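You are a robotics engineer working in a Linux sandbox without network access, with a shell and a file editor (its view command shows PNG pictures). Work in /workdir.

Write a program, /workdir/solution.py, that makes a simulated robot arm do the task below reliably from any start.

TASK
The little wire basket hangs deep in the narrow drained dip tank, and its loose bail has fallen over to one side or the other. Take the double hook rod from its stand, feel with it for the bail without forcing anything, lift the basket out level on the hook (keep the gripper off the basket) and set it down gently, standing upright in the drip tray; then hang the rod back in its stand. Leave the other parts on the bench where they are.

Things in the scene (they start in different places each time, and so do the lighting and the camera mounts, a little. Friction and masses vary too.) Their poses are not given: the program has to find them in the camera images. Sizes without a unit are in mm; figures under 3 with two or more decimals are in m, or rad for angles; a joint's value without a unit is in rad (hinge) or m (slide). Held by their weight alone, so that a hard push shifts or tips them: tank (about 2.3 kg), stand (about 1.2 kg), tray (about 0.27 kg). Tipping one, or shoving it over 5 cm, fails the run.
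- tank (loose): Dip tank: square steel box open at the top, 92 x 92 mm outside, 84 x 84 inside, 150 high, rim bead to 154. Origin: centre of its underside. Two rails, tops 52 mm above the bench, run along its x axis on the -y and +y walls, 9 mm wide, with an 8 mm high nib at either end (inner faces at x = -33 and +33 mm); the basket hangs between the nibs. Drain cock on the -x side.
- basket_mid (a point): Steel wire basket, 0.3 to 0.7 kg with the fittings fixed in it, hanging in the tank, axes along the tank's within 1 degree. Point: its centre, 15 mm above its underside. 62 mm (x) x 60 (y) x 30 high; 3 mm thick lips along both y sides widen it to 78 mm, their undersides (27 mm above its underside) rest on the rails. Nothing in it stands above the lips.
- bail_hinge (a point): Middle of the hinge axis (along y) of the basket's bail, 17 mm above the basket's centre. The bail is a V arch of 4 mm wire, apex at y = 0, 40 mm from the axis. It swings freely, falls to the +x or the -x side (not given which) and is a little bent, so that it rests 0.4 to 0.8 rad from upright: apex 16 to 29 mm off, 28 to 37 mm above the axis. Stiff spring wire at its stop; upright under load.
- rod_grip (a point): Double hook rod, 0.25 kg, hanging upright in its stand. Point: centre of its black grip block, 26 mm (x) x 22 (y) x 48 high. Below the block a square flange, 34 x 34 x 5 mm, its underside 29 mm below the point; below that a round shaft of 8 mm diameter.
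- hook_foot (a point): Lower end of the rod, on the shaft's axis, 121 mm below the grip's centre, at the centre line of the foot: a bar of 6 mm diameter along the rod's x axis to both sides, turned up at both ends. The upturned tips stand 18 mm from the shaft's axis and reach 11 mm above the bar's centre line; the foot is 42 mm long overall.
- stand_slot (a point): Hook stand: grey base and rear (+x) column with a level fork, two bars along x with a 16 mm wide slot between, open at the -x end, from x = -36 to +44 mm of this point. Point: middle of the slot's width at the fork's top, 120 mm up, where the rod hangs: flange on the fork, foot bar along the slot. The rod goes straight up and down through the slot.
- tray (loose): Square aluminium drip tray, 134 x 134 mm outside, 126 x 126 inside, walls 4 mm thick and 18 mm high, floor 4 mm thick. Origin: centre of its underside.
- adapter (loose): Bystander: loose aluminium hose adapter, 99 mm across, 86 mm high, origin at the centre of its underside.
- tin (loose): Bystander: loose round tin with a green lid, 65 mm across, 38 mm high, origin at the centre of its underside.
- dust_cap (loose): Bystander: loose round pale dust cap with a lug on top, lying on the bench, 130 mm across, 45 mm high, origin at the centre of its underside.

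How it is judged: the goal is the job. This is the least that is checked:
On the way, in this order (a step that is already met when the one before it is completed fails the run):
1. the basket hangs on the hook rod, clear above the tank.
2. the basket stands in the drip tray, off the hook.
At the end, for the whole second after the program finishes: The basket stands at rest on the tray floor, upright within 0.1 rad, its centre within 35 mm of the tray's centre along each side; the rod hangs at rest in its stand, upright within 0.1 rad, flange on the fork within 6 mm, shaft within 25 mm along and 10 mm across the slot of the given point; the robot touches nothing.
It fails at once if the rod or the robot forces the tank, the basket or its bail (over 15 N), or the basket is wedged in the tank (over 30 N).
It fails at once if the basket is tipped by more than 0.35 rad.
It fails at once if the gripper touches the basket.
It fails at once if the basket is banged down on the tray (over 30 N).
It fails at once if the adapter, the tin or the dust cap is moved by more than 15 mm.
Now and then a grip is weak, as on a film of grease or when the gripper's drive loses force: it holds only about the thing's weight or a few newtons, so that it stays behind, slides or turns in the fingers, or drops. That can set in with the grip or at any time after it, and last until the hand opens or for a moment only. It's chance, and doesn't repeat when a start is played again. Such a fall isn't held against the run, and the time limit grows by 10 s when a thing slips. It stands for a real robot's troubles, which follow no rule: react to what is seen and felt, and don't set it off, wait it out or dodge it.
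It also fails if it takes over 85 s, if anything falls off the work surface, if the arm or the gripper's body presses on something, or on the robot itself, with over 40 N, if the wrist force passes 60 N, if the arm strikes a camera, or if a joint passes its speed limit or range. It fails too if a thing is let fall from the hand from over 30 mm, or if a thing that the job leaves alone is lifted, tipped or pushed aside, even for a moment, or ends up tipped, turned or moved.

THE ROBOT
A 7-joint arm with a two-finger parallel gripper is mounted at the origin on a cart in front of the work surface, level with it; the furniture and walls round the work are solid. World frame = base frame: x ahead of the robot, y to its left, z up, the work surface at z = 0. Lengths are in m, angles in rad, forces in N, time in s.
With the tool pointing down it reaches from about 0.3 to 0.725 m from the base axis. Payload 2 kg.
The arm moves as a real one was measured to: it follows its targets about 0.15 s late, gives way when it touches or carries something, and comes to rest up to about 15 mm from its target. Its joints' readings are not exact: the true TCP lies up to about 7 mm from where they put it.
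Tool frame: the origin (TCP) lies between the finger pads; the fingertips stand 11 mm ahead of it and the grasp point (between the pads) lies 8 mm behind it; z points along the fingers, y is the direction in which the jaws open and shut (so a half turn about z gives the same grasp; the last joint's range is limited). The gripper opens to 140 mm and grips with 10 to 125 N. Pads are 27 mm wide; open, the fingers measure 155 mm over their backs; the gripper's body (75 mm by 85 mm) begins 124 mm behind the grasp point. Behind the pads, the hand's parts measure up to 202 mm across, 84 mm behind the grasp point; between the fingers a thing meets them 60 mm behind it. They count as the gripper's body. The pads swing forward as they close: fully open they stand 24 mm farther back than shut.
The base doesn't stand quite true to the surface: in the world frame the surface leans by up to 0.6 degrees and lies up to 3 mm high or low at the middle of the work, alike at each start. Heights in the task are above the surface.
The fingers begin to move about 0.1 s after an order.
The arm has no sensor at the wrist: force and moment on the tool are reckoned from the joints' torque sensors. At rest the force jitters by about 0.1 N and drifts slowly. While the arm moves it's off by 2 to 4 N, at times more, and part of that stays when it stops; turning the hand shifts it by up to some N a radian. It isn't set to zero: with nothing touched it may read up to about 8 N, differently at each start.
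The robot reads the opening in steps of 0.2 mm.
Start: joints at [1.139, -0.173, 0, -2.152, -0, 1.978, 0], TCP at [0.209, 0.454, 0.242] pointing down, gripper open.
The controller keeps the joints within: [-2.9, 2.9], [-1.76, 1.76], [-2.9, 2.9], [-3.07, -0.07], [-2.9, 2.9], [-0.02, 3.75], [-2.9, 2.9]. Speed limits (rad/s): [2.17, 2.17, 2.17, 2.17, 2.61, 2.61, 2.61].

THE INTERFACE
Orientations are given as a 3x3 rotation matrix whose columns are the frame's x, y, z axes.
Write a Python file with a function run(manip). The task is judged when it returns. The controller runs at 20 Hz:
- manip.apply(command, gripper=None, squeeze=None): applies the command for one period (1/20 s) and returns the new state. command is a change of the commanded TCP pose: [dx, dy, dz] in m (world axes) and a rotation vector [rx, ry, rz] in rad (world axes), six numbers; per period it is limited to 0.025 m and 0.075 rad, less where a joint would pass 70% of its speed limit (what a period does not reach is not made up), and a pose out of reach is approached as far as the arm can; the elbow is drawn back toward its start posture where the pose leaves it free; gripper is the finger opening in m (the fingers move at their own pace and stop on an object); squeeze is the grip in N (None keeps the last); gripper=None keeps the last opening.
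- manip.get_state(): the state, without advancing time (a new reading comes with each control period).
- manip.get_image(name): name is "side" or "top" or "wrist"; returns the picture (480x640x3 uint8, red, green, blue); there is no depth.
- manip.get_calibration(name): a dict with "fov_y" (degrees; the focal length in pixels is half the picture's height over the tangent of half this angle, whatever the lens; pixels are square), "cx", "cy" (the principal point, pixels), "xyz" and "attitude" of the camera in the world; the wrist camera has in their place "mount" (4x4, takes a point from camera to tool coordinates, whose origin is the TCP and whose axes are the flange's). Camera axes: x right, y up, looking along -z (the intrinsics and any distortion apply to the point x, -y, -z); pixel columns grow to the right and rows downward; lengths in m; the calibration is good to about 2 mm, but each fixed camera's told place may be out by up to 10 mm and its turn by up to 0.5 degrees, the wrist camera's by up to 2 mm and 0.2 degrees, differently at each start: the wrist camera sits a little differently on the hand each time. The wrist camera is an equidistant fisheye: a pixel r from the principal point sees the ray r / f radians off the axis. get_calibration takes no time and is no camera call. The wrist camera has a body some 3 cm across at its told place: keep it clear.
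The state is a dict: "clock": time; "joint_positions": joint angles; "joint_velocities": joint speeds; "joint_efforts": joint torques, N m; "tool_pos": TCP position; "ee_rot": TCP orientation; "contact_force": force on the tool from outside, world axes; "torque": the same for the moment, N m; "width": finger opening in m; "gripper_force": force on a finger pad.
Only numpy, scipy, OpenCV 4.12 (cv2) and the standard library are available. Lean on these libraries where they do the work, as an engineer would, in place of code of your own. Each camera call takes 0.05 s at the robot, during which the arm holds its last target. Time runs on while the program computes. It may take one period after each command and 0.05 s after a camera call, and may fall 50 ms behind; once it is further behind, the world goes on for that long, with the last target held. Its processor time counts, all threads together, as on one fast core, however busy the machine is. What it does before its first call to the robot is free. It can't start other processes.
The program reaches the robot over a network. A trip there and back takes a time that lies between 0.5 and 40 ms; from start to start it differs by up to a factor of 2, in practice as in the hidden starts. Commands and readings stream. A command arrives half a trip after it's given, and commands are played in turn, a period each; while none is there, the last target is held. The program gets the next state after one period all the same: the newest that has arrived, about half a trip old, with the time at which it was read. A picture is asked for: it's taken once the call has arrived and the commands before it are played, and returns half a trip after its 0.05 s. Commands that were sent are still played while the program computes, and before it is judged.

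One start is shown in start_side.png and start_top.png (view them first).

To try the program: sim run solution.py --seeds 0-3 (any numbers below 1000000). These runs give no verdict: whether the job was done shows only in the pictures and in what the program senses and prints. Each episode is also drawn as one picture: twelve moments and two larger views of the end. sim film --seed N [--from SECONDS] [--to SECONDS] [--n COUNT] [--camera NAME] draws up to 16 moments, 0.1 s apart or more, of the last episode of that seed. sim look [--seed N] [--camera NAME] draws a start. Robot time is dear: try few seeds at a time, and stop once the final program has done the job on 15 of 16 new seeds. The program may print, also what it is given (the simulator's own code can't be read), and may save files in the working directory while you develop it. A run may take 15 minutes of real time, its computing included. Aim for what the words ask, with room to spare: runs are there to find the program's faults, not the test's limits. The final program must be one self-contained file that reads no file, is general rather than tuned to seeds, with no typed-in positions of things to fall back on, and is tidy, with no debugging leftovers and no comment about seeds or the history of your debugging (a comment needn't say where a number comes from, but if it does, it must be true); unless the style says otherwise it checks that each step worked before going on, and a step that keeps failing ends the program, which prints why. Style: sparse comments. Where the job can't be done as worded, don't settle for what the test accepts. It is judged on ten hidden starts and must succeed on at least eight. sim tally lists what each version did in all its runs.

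View /workdir/start_side.png

View /workdir/start_top.png

```bash
cd /workdir; ls -la; sim --help; sim run --help; sim look --help; sim film --help; nproc; python3 -c "import cv2,scipy,numpy;print(cv2.__version__,scipy.__version__,numpy.__version__)"; pip list 2>/dev/null
```

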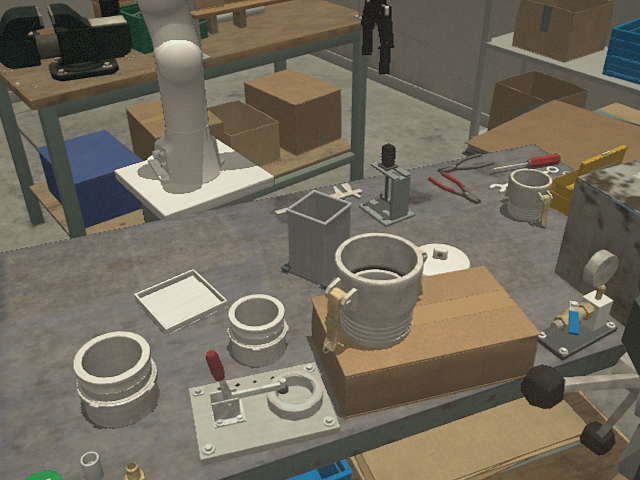

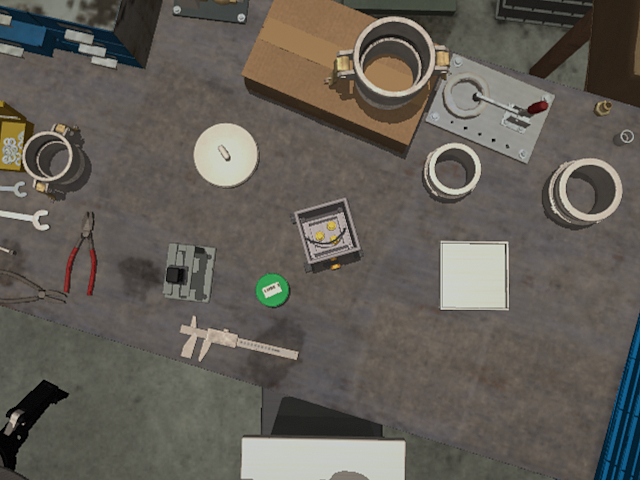

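```text
total 956
drwxr-xr-x  3 agent agent   4096 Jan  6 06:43 .
drwxr-xr-x 23 root  root    4096 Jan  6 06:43 ..
drwxr-xr-x  2 agent agent   4096 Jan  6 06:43 pics
-rw-r--r--  1 agent agent 548734 Jan  1  1970 start_side.png
-rw-r--r--  1 agent agent 416137 Jan  1  1970 start_top.png
usage: sim [-h] {run,look,film,tally} ...

positional arguments:
  {run,look,film,tally}

options:
  -h, --help            show this help message and exit
usage: sim run [-h] [--seeds SEEDS] [--film] program

positional arguments:
  program

options:
  -h, --help     show this help message and exit
  --seeds SEEDS
  --film
usage: sim look [-h] [--seed SEED] [--camera CAMERA]

options:
  -h, --help       show this help message and exit
  --seed SEED
  --camera CAMERA
usage: sim film [-h] [--seed SEED] [--from START] [--to STOP] [--n N]
                [--camera CAMERA]

options:
  -h, --help       show this help message and exit
  --seed SEED
  --from START
  --to STOP
  --n N
  --camera CAMERA
4
4.12.0 1.16.1 2.3.5
```

```bash
cd /workdir; for s in 0 1 2 3 4 5; do for c in top side; do sim look --seed $s --camera $c; done; done; sim look --seed 0 --camera wrist; ls -la . pics; sim tally
```

```text
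picture: /workdir/pics/look_1.png
picture: /workdir/pics/look_2.png
picture: /workdir/pics/look_3.png
picture: /workdir/pics/look_4.png
picture: /workdir/pics/look_5.png
picture: /workdir/pics/look_6.png
picture: /workdir/pics/look_7.png
picture: /workdir/pics/look_8.png
picture: /workdir/pics/look_9.png
picture: /workdir/pics/look_10.png
picture: /workdir/pics/look_11.png
picture: /workdir/pics/look_12.png
picture: /workdir/pics/look_13.png
.:
total 956
drwxr-xr-x  3 agent agent   4096 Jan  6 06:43 .
drwxr-xr-x 23 root  root    4096 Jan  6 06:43 ..
drwxr-xr-x  2 agent agent   4096 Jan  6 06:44 pics
-rw-r--r--  1 agent agent 548734 Jan  1  1970 start_side.png
-rw-r--r--  1 agent agent 416137 Jan  1  1970 start_top.png

pics:
total 6236
drwxr-xr-x 2 agent agent   4096 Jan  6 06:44 .
drwxr-xr-x 3 agent agent   4096 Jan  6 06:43 ..
-rw-r--r-- 1 agent agent 422675 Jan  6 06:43 look_1.png
-rw-r--r-- 1 agent agent 546627 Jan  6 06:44 look_10.png
-rw-r--r-- 1 agent agent 427502 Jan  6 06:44 look_11.png
-rw-r--r-- 1 agent agent 562173 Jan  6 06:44 look_12.png
-rw-r--r-- 1 agent agent 508253 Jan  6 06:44 look_13.png
-rw-r--r-- 1 agent agent 544035 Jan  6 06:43 look_2.png
-rw-r--r-- 1 agent agent 420927 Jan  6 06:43 look_3.png
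-rw-r--r-- 1 agent agent 543958 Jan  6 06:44 look_4.png
-rw-r--r-- 1 agent agent 429388 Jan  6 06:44 look_5.png
-rw-r--r-- 1 agent agent 551907 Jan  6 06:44 look_6.png
-rw-r--r-- 1 agent agent 421352 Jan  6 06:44 look_7.png
-rw-r--r-- 1 agent agent 551320 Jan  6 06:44 look_8.png
-rw-r--r-- 1 agent agent 423822 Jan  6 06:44 look_9.png
no runs yet
```

```bash
cd /workdir; python3 -c "
import cv2,numpy as np
I=[cv2.imread(f'pics/look_{i}.png') for i in range(1,13)]
print(I[0].shape)
cv2.imwrite('m1.png',np.vstack([np.hstack(I[0:6:2]),np.hstack(I[6:12:2])]))
cv2.imwrite('m2.png',np.vstack([np.hstack(I[1:6:2]),np.hstack(I[7:12:2])]))
"
```

View /workdir/m1.png

View /workdir/m2.png

View /workdir/pics/look_13.png

```text
(480, 640, 3)
```

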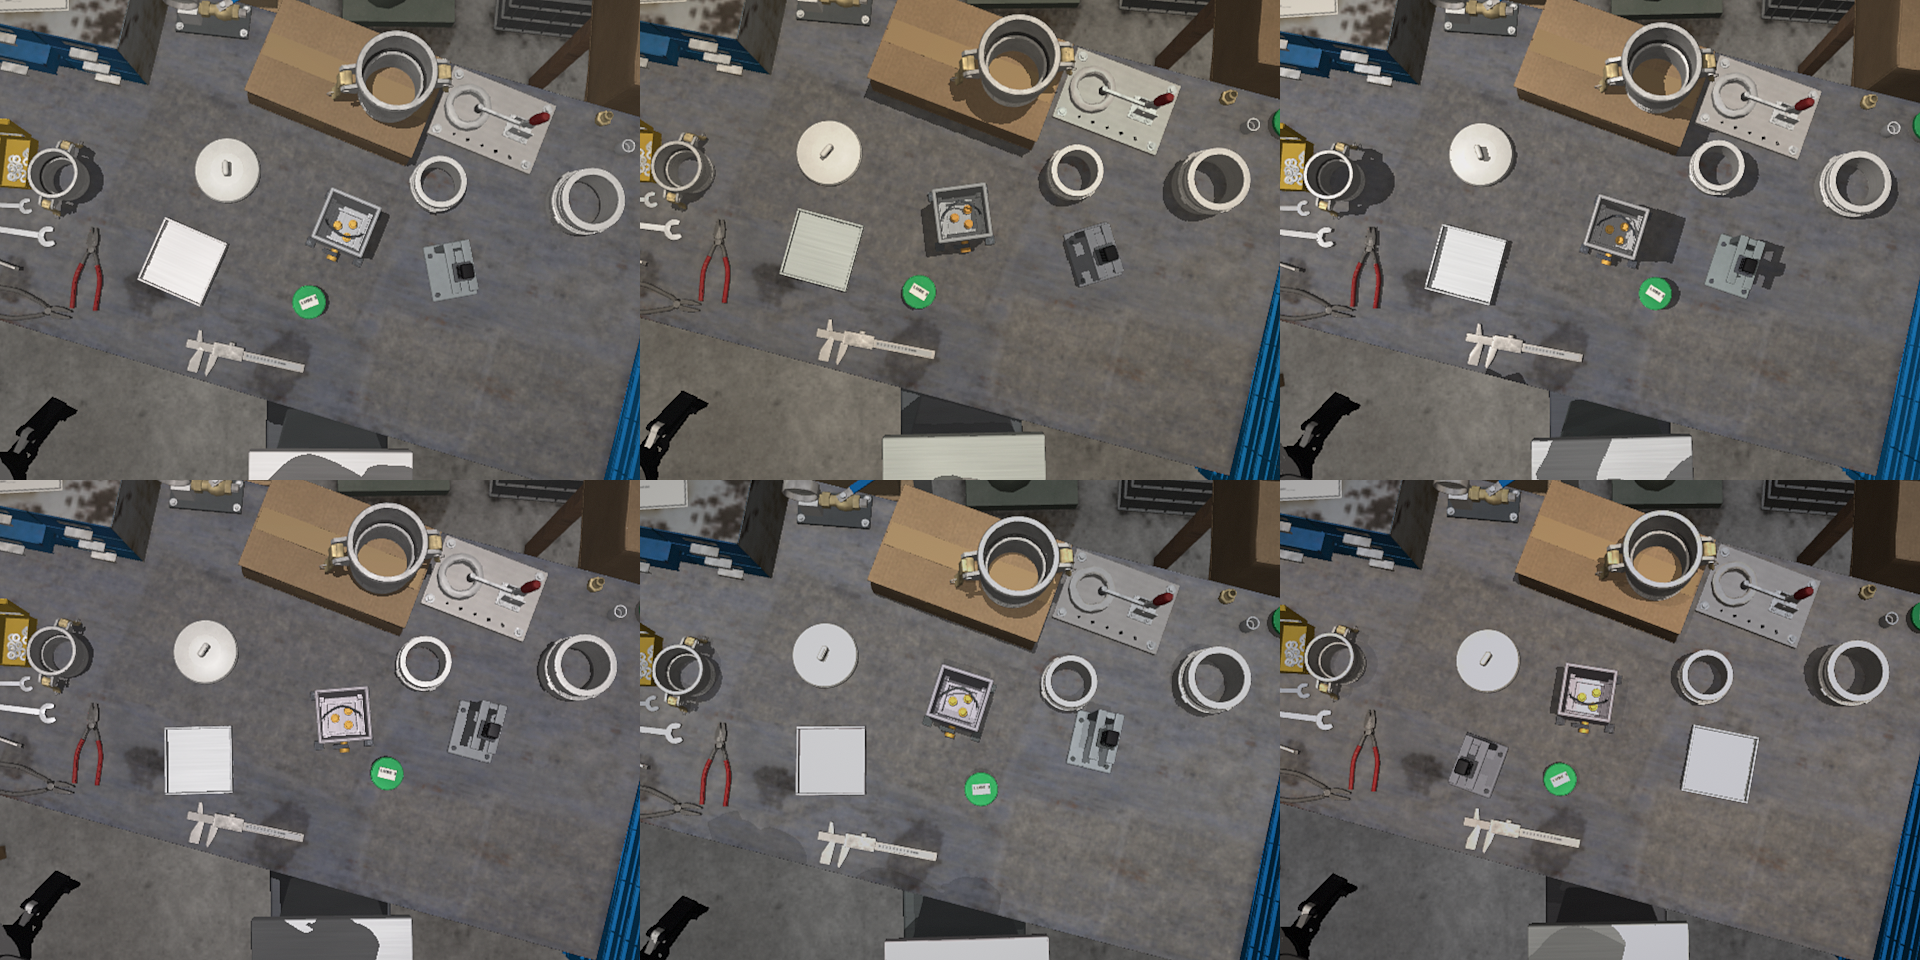

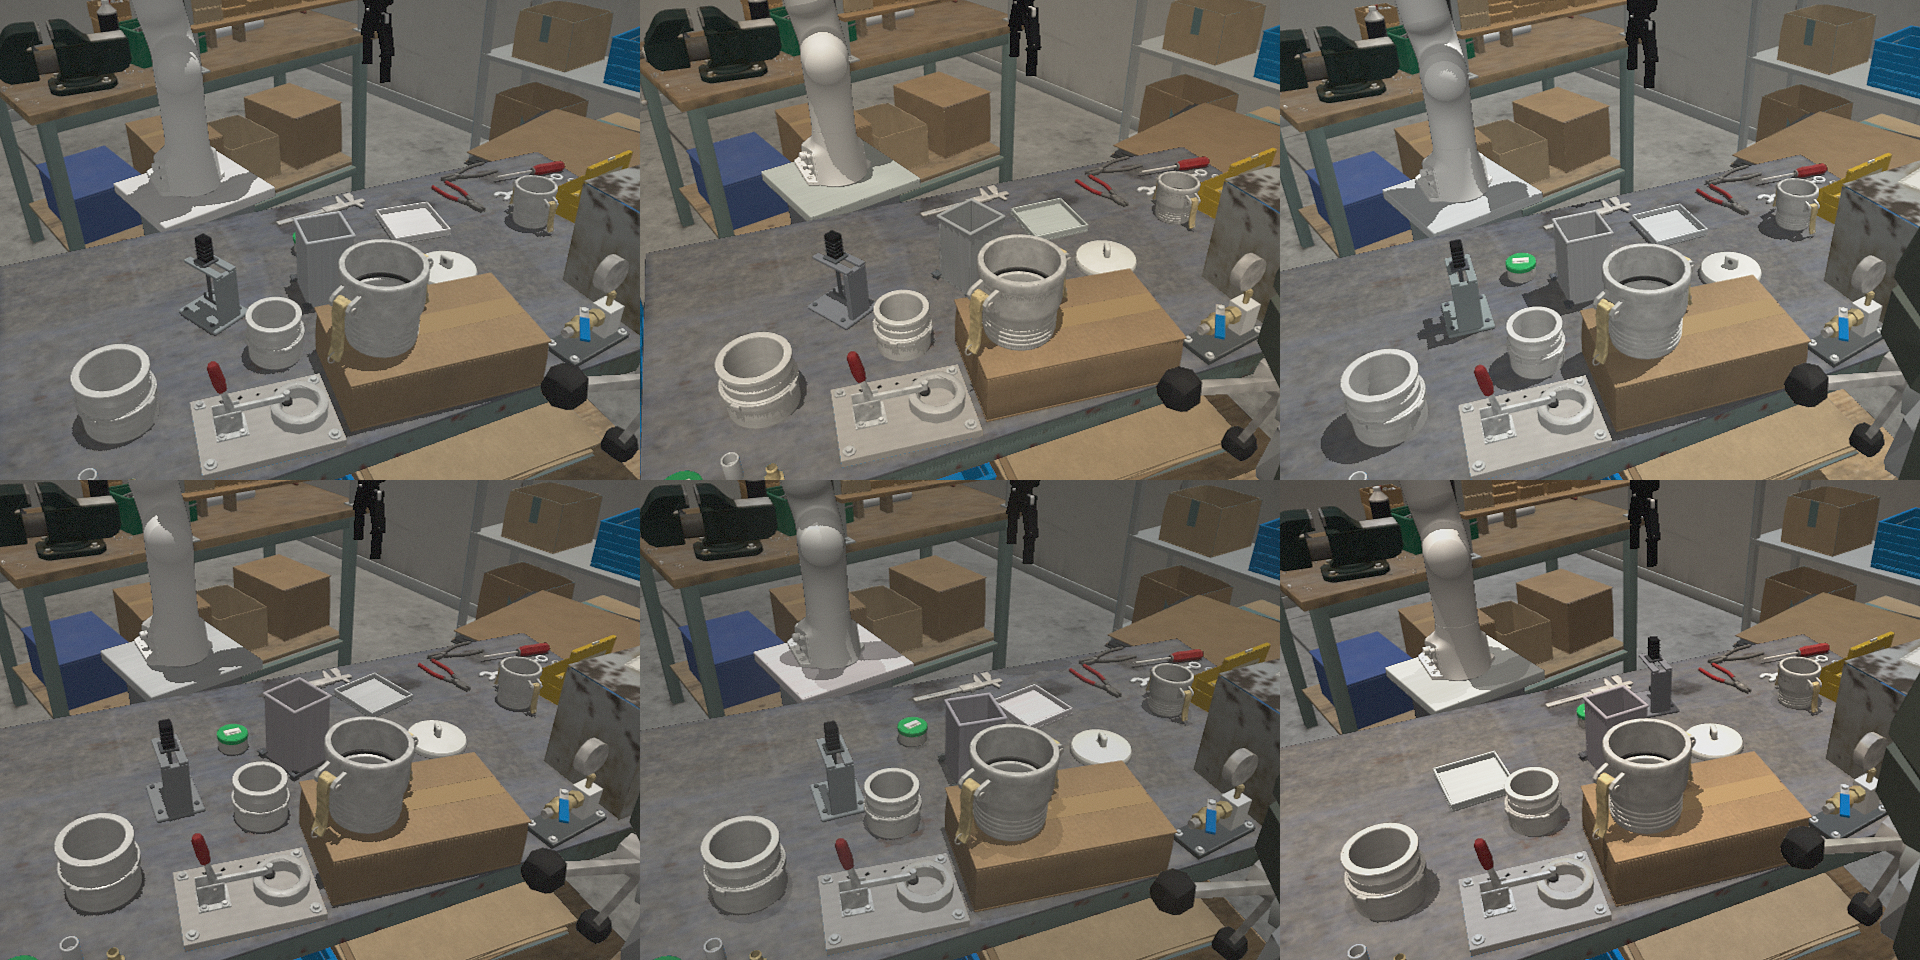

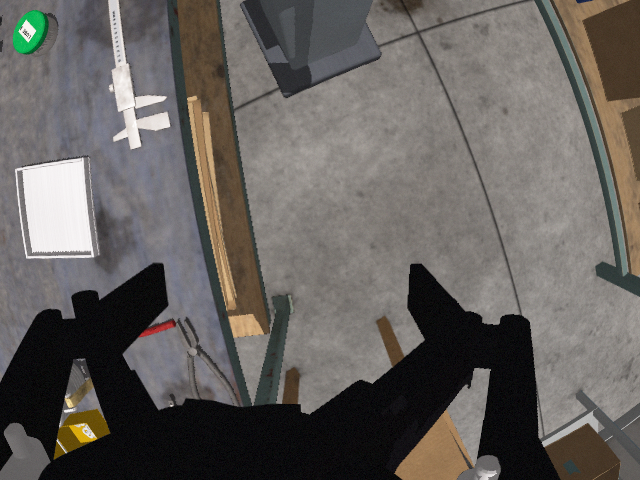

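```bash
cd /workdir; mkdir -p d; cat > p0.py <<'E'
import numpy as np, pickle
def run(m):
    np.set_printoptions(precision=4,suppress=True)
    c={n:m.get_calibration(n) for n in ('top','side','wrist')}
    print(c); print(m.get_state())
    pickle.dump((c,{n:m.get_image(n) for n in c}),open('d/cal.pkl','wb'))
E
sim run p0.py --seeds 0; ls d; python3 -c "
import cv2,numpy as np
I=[cv2.imread(f'pics/look_{i}.png') for i in range(1,13,2)]
cv2.imwrite('m1.png',np.vstack([cv2.resize(I[k][160:330,120:520],None,fx=4,fy=4,interpolation=cv2.INTER_CUBIC) for k in (0,2)]))
"
```

View /workdir/m1.png

```text
seed 0: ran (1.5 s)
  peaks (forces smoothed over 0.04 s; joint_speed as a share of its limit): {'wrist_N': 0.04, 'joint_speed': 0.0}
  printed:
    {'top': {'fov_y': 37.14590516397095, 'cx': 321.1660570206627, 'cy': 226.0658425801344, 'xyz': array([0.4794, 0.0312, 1.4211]), 'attitude': array([[-0.0002,  0.9968, -0.0804],
           [-1.    ,  0.0004,  0.0068],
           [ 0.0068,  0.0804,  0.9967]])}, 'side': {'fov_y': 39.93550164909636, 'cx': 322.18131627507154, 'cy': 235.74972856076747, 'xyz': array([ 1.4346, -0.6838,  0.8064]), 'attitude': array([[ 0.6221, -0.4038,  0.6708],
           [ 0.7826,  0.3429, -0.5195],
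           [-0.0202,  0.8482,  0.5293]])}, 'wrist': {'fov_y': 64.41069431953015, 'cx': 321.1350680256304, 'cy': 237.12680157985076, 'mount': array([[ 0.0007, -0.9775, -0.2109, -0.0698],
           [-1.    , -0.0007, -0.0004, -0.0222],
           [ 0.0002,  0.2109, -0.9775, -0.2121],
           [ 0.    ,  0.    ,  0.    ,  1.    ]])}}
    {'clock': 0.0, 'joint_positions': array([ 1.139 , -0.1699,  0.    , -2.151 , -0.    ,  1.9785,  0.    ]), 'joint_velocities': array([-0.0019, -0.0008, -0.0017, -0.0006,  0.0004,  0.003 ,  0.0005]), 'joint_efforts': array([  0.7364, -27.2315,   0.5616,  24.548 ,   0.938 ,   2.3305,
            -0.1852]), 'tool_pos': array([0.2093, 0.4541, 0.2408]), 'ee_rot': array([[ 0.4185,  0.9082, -0.0011],
           [ 0.9082, -0.4185, -0.0024],
           [-0.0027,  0.    , -1.    ]]), 'contact_force': array([ 1.7711,  1.1441, -1.7721]), 'torque': array([ 0.1376, -0.3723, -0.1031]), 'gripper_force': 0.0, 'width': 0.139895}
1 run
cal.pkl
```

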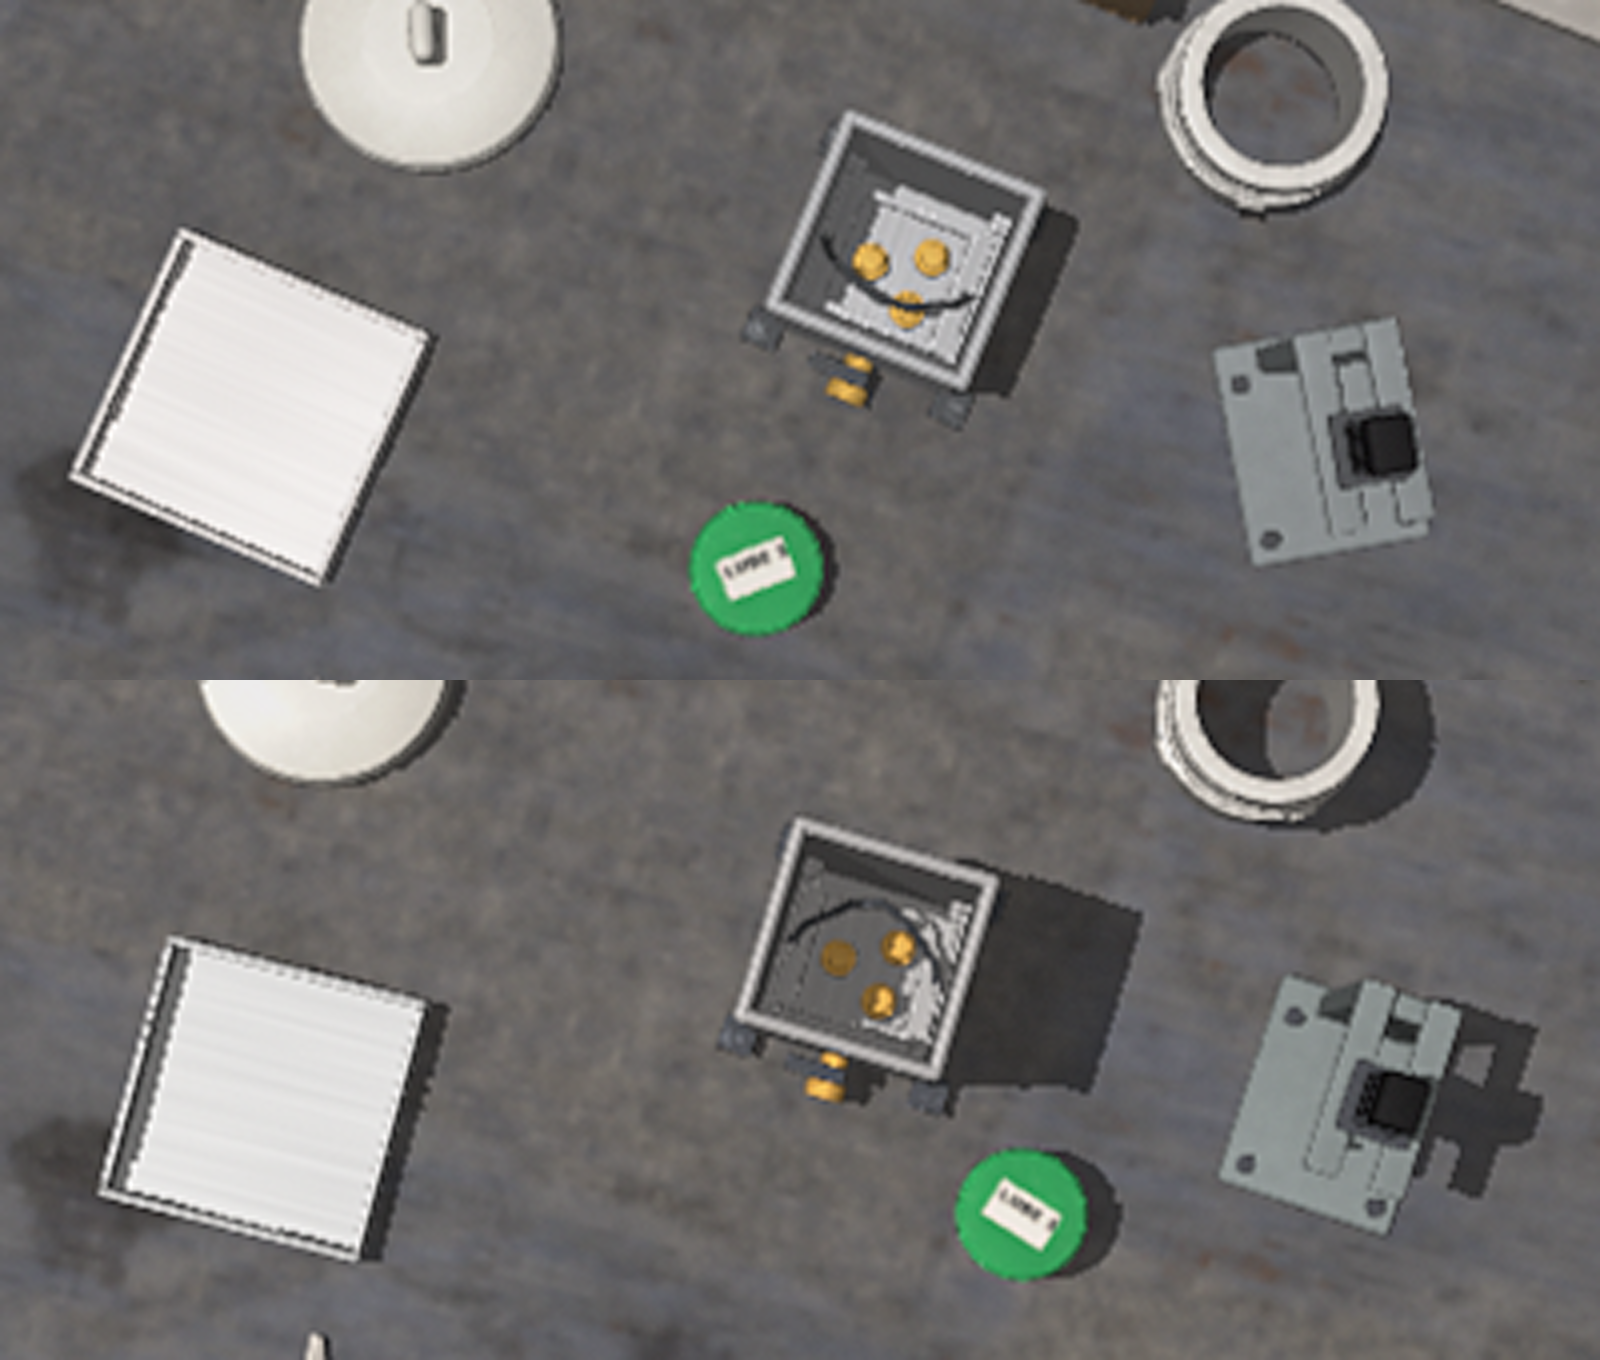

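```bash
cd /workdir; mkdir -p tops; for s in $(seq 0 35); do f=$(sim look --seed $s --camera top | awk '{print $2}'); cp $f tops/$s.png; done
cat > vis.py <<'E'
import numpy as np, cv2
from scipy.spatial.transform import Rotation
from scipy.ndimage import map_coordinates
from scipy.optimize import least_squares, minimize

def rot_z(a):
    return Rotation.from_rotvec([0, 0, a]).as_matrix()

class View:
    def __init__(self, image, cal, state=None):
        self.rgb = image
        self.grey = cv2.cvtColor(image, cv2.COLOR_RGB2GRAY).astype(np.float32)
        self.f = image.shape[0] / 2 / np.tan(np.radians(cal["fov_y"]) / 2)
        self.c = np.array([cal["cx"], cal["cy"]])
        self.fisheye = "mount" in cal
        if self.fisheye:
            mount = np.asarray(cal["mount"])
            self.tcp, self.hand = np.array(state["tool_pos"]), np.array(state["ee_rot"])
            self.pos, rot = self.tcp + self.hand @ mount[:3, 3], self.hand @ mount[:3, :3]
        else:
            self.pos, rot = np.asarray(cal["xyz"]), np.asarray(cal["attitude"])
        self.rot = rot * [1, -1, -1]

    def project(self, points):
        p = (points - self.pos) @ self.rot
        if self.fisheye:
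            r = np.hypot(p[..., 0], p[..., 1]) + 1e-12
            scale = np.arctan2(r, p[..., 2]) / r
        else:
            scale = 1 / p[..., 2]
        return self.c + self.f * p[..., :2] * scale[..., None]

    def plan(self, centre, half, step, img=None):
        """The horizontal plane through centre, seen from above: rows along x, columns along y."""
        k = np.arange(-round(half / step), round(half / step) + 1) * step
        grid = np.stack(np.meshgrid(k, k, [0.0], indexing="ij"), -1)[:, :, 0] + centre
        uv = self.project(grid).astype(np.float32)
        return cv2.remap(self.grey if img is None else img, uv, None, cv2.INTER_LINEAR, borderMode=cv2.BORDER_REPLICATE), grid

def in_reach(grid):
    r = np.hypot(grid[..., 0], grid[..., 1])
    return (r > 0.3) & (r < 0.725) & (grid[...,0] > 0.2)

def find_square(view, height, side, ridge):
    step = 0.002
    img, grid = view.plan([0.5, 0, height], 0.46, step)
    img = np.log(img + 20)
    n, h = len(img), round(side / 2 / step)
    ok = in_reach(grid).astype(np.uint8)
    best = (-np.inf,)
    for deg in range(-45, 45, 3):
        turn = cv2.getRotationMatrix2D(((n - 1) / 2,) * 2, -deg, 1)
        im = cv2.warpAffine(img, turn, (n, n), borderMode=cv2.BORDER_REPLICATE)
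        sides = []
        for axis in (0, 1):
            for sign in (-1, 1):
                inner, outer = np.roll(im, sign*2, axis), np.roll(im, -sign*2, axis)
                e = im - np.maximum(inner, outer) if ridge else np.maximum(im, inner) - outer
                e = cv2.blur(np.clip(e, -0.1, 0.4), (2 * h - 3, 1) if axis == 0 else (1, 2 * h - 3))
                sides.append(np.roll(e, -sign * h, axis))
        score = (np.min(sides, 0) + np.mean(sides, 0)) / 2 * cv2.warpAffine(ok, turn, (n, n))
        _, top, _, at = cv2.minMaxLoc(score)
        if top > best[0]:
            col, row = np.rint(cv2.invertAffineTransform(turn) @ [*at, 1]).astype(int)
            best = top, grid[row, col], np.radians(deg)
    return best

def find_block(view, tcp):
    img, grid = view.plan([0.5, 0, 0.173], 0.46, 0.002)
    core = cv2.blur(img, (9, 9))
    around = (cv2.blur(img, (31, 31)) * 31**2 - cv2.blur(img, (19, 19)) * 19**2) / (31**2 - 19**2)
    score = np.log((around + 5) / (core + 5)) * in_reach(grid) * (np.linalg.norm(grid[..., :2] - tcp[:2], axis=-1) > 0.13)
    _, top, _, (col, row) = cv2.minMaxLoc(score)
    return top, grid[row, col]
E
cat > t1.py <<'E'
from vis import *
import pickle,time
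np.set_printoptions(precision=3,suppress=True)
c,_=pickle.load(open('d/cal.pkl','rb'))
out=[]
for s in range(36):
    im=cv2.imread(f'tops/{s}.png'); v=View(im[...,::-1].copy(),c['top'])
    t=time.time()
    a=find_square(v,.154,.090,True); b=find_square(v,.018,.132,False); k=find_block(v,np.array([.209,.454,0]))
    print(s,'%.2f'%a[0],a[1][:2],'%.2f'%a[2],'| %.2f'%b[0],b[1][:2],'%.2f'%b[2],'| %.2f'%k[0],k[1][:2],round(time.time()-t,2))
    for (sc,p,y),h in((a,.045),(b,.066)):
        q=np.array([[h,h,0],[h,-h,0],[-h,-h,0],[-h,h,0]])@rot_z(y).T+p
        cv2.polylines(im,[np.rint(v.project(q)).astype(np.int32)],True,(0,0,255))
    cv2.circle(im,tuple(np.rint(v.project(k[1])).astype(int).tolist()),4,(0,255,255))
    out.append(im[150:340,110:560])
cv2.imwrite('m1.png',np.vstack([np.hstack(out[i:i+4]) for i in range(0,36,4)]))
E
python3 t1.py
```

View /workdir/m1.png

```text
0 0.11 [ 0.59 -0.02] -0.31 | 0.40 [0.522 0.294] -0.42 | 1.33 [ 0.5   -0.224] 0.49
1 0.09 [0.608 0.022] 0.05 | 0.40 [0.546 0.296] -0.26 | 1.30 [ 0.528 -0.23 ] 0.46
2 0.29 [ 0.58  -0.004] -0.31 | 0.40 [0.516 0.288] -0.26 | 1.25 [ 0.51 -0.23] 0.43
3 0.21 [ 0.566 -0.016] 0.05 | 0.39 [0.488 0.262] 0.05 | 0.98 [ 0.536 -0.268] 0.47
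4 0.11 [0.598 0.026] -0.26 | 0.40 [0.486 0.278] 0.00 | 1.30 [ 0.522 -0.23 ] 0.44
5 0.28 [0.606 0.048] -0.16 | 0.37 [ 0.482 -0.212] -0.21 | 1.11 [0.47  0.258] 0.44
6 0.23 [0.6   0.006] -0.16 | 0.39 [ 0.528 -0.268] 0.26 | 1.06 [0.552 0.282] 0.55
7 0.06 [0.488 0.32 ] -0.16 | 0.40 [0.504 0.332] -0.16 | 1.37 [ 0.544 -0.22 ] 0.44
8 0.12 [0.572 0.07 ] 0.31 | 0.40 [ 0.482 -0.242] -0.16 | 1.29 [0.524 0.26 ] 0.45
9 0.22 [ 0.624 -0.036] -0.10 | 0.39 [ 0.526 -0.274] 0.05 | 1.17 [0.522 0.272] 0.51
10 0.23 [0.626 0.008] -0.26 | 0.40 [0.508 0.268] -0.10 | 1.08 [ 0.516 -0.184] 0.43
11 0.10 [0.544 0.012] -0.31 | 0.39 [ 0.514 -0.248] 0.00 | 1.39 [0.464 0.298] 0.42
12 0.18 [0.572 0.068] -0.26 | 0.40 [0.504 0.268] 0.00 | 1.24 [ 0.532 -0.2  ] 0.43
13 0.08 [0.628 0.046] -0.26 | 0.40 [0.492 0.298] 0.26 | 0.81 [ 0.552 -0.208] 0.42
14 0.09 [0.598 0.002] 0.26 | 0.40 [ 0.496 -0.252] -0.31 | 1.17 [0.502 0.274] 0.47
15 0.09 [0.604 0.042] -0.31 | 0.36 [ 0.51  -0.228] 0.26 | 0.85 [ 0.712 -0.106] 0.45
16 0.24 [0.6   0.002] -0.10 | 0.40 [0.524 0.232] 0.16 | 1.31 [ 0.48 -0.22] 0.46
17 0.09 [ 0.626 -0.022] 0.00 | 0.39 [ 0.544 -0.288] 0.10 | 0.97 [0.496 0.258] 0.48
18 0.20 [0.58  0.028] -0.31 | 0.40 [ 0.506 -0.282] 0.21 | 1.31 [0.54  0.258] 0.55
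19 0.22 [0.58  0.064] -0.37 | 0.40 [ 0.498 -0.216] -0.05 | 0.86 [0.488 0.284] 0.54
20 0.19 [0.572 0.024] 0.05 | 0.38 [ 0.53  -0.236] -0.16 | 1.11 [0.496 0.252] 0.53
21 0.25 [0.55  0.042] -0.42 | 0.39 [0.478 0.32 ] 0.05 | 1.21 [ 0.472 -0.198] 0.56
22 0.34 [ 0.56  -0.018] 0.10 | 0.39 [ 0.46  -0.244] -0.37 | 1.34 [0.492 0.292] 0.49
23 0.25 [0.61  0.048] -0.37 | 0.40 [0.534 0.322] -0.16 | 1.11 [ 0.524 -0.222] 0.56
24 0.14 [ 0.588 -0.004] -0.05 | 0.37 [0.528 0.272] -0.05 | 1.14 [ 0.53  -0.226] 0.56
25 0.34 [ 0.572 -0.022] -0.10 | 0.40 [0.49 0.27] 0.31 | 1.03 [ 0.488 -0.24 ] 0.54
26 0.13 [0.56  0.034] -0.21 | 0.40 [0.474 0.252] -0.21 | 0.80 [ 0.498 -0.212] 0.46
27 0.27 [0.616 0.012] -0.16 | 0.40 [0.562 0.312] -0.26 | 1.30 [ 0.504 -0.184] 0.56
28 0.10 [0.616 0.074] -0.42 | 0.39 [0.472 0.286] 0.26 | 1.23 [ 0.514 -0.2  ] 0.55
29 0.23 [0.54  0.014] -0.16 | 0.40 [0.464 0.242] 0.10 | 1.29 [ 0.462 -0.258] 0.5
30 0.26 [0.582 0.002] 0.05 | 0.39 [ 0.51  -0.244] 0.10 | 1.02 [0.546 0.286] 0.54
31 0.27 [ 0.62 -0.02] 0.00 | 0.40 [0.524 0.254] 0.37 | 1.33 [ 0.54  -0.234] 0.47
32 0.21 [0.56  0.032] -0.10 | 0.39 [ 0.526 -0.24 ] 0.05 | 1.42 [0.512 0.308] 0.44
33 0.22 [0.562 0.01 ] -0.16 | 0.40 [0.492 0.25 ] -0.37 | 1.59 [ 0.462 -0.248] 0.46
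34 0.12 [0.564 0.056] 0.10 | 0.40 [ 0.534 -0.216] 0.16 | 0.86 [0.506 0.286] 0.54
35 0.17 [0.574 0.016] 0.37 | 0.39 [ 0.526 -0.218] -0.26 | 0.88 [0.482 0.238] 0.53
```

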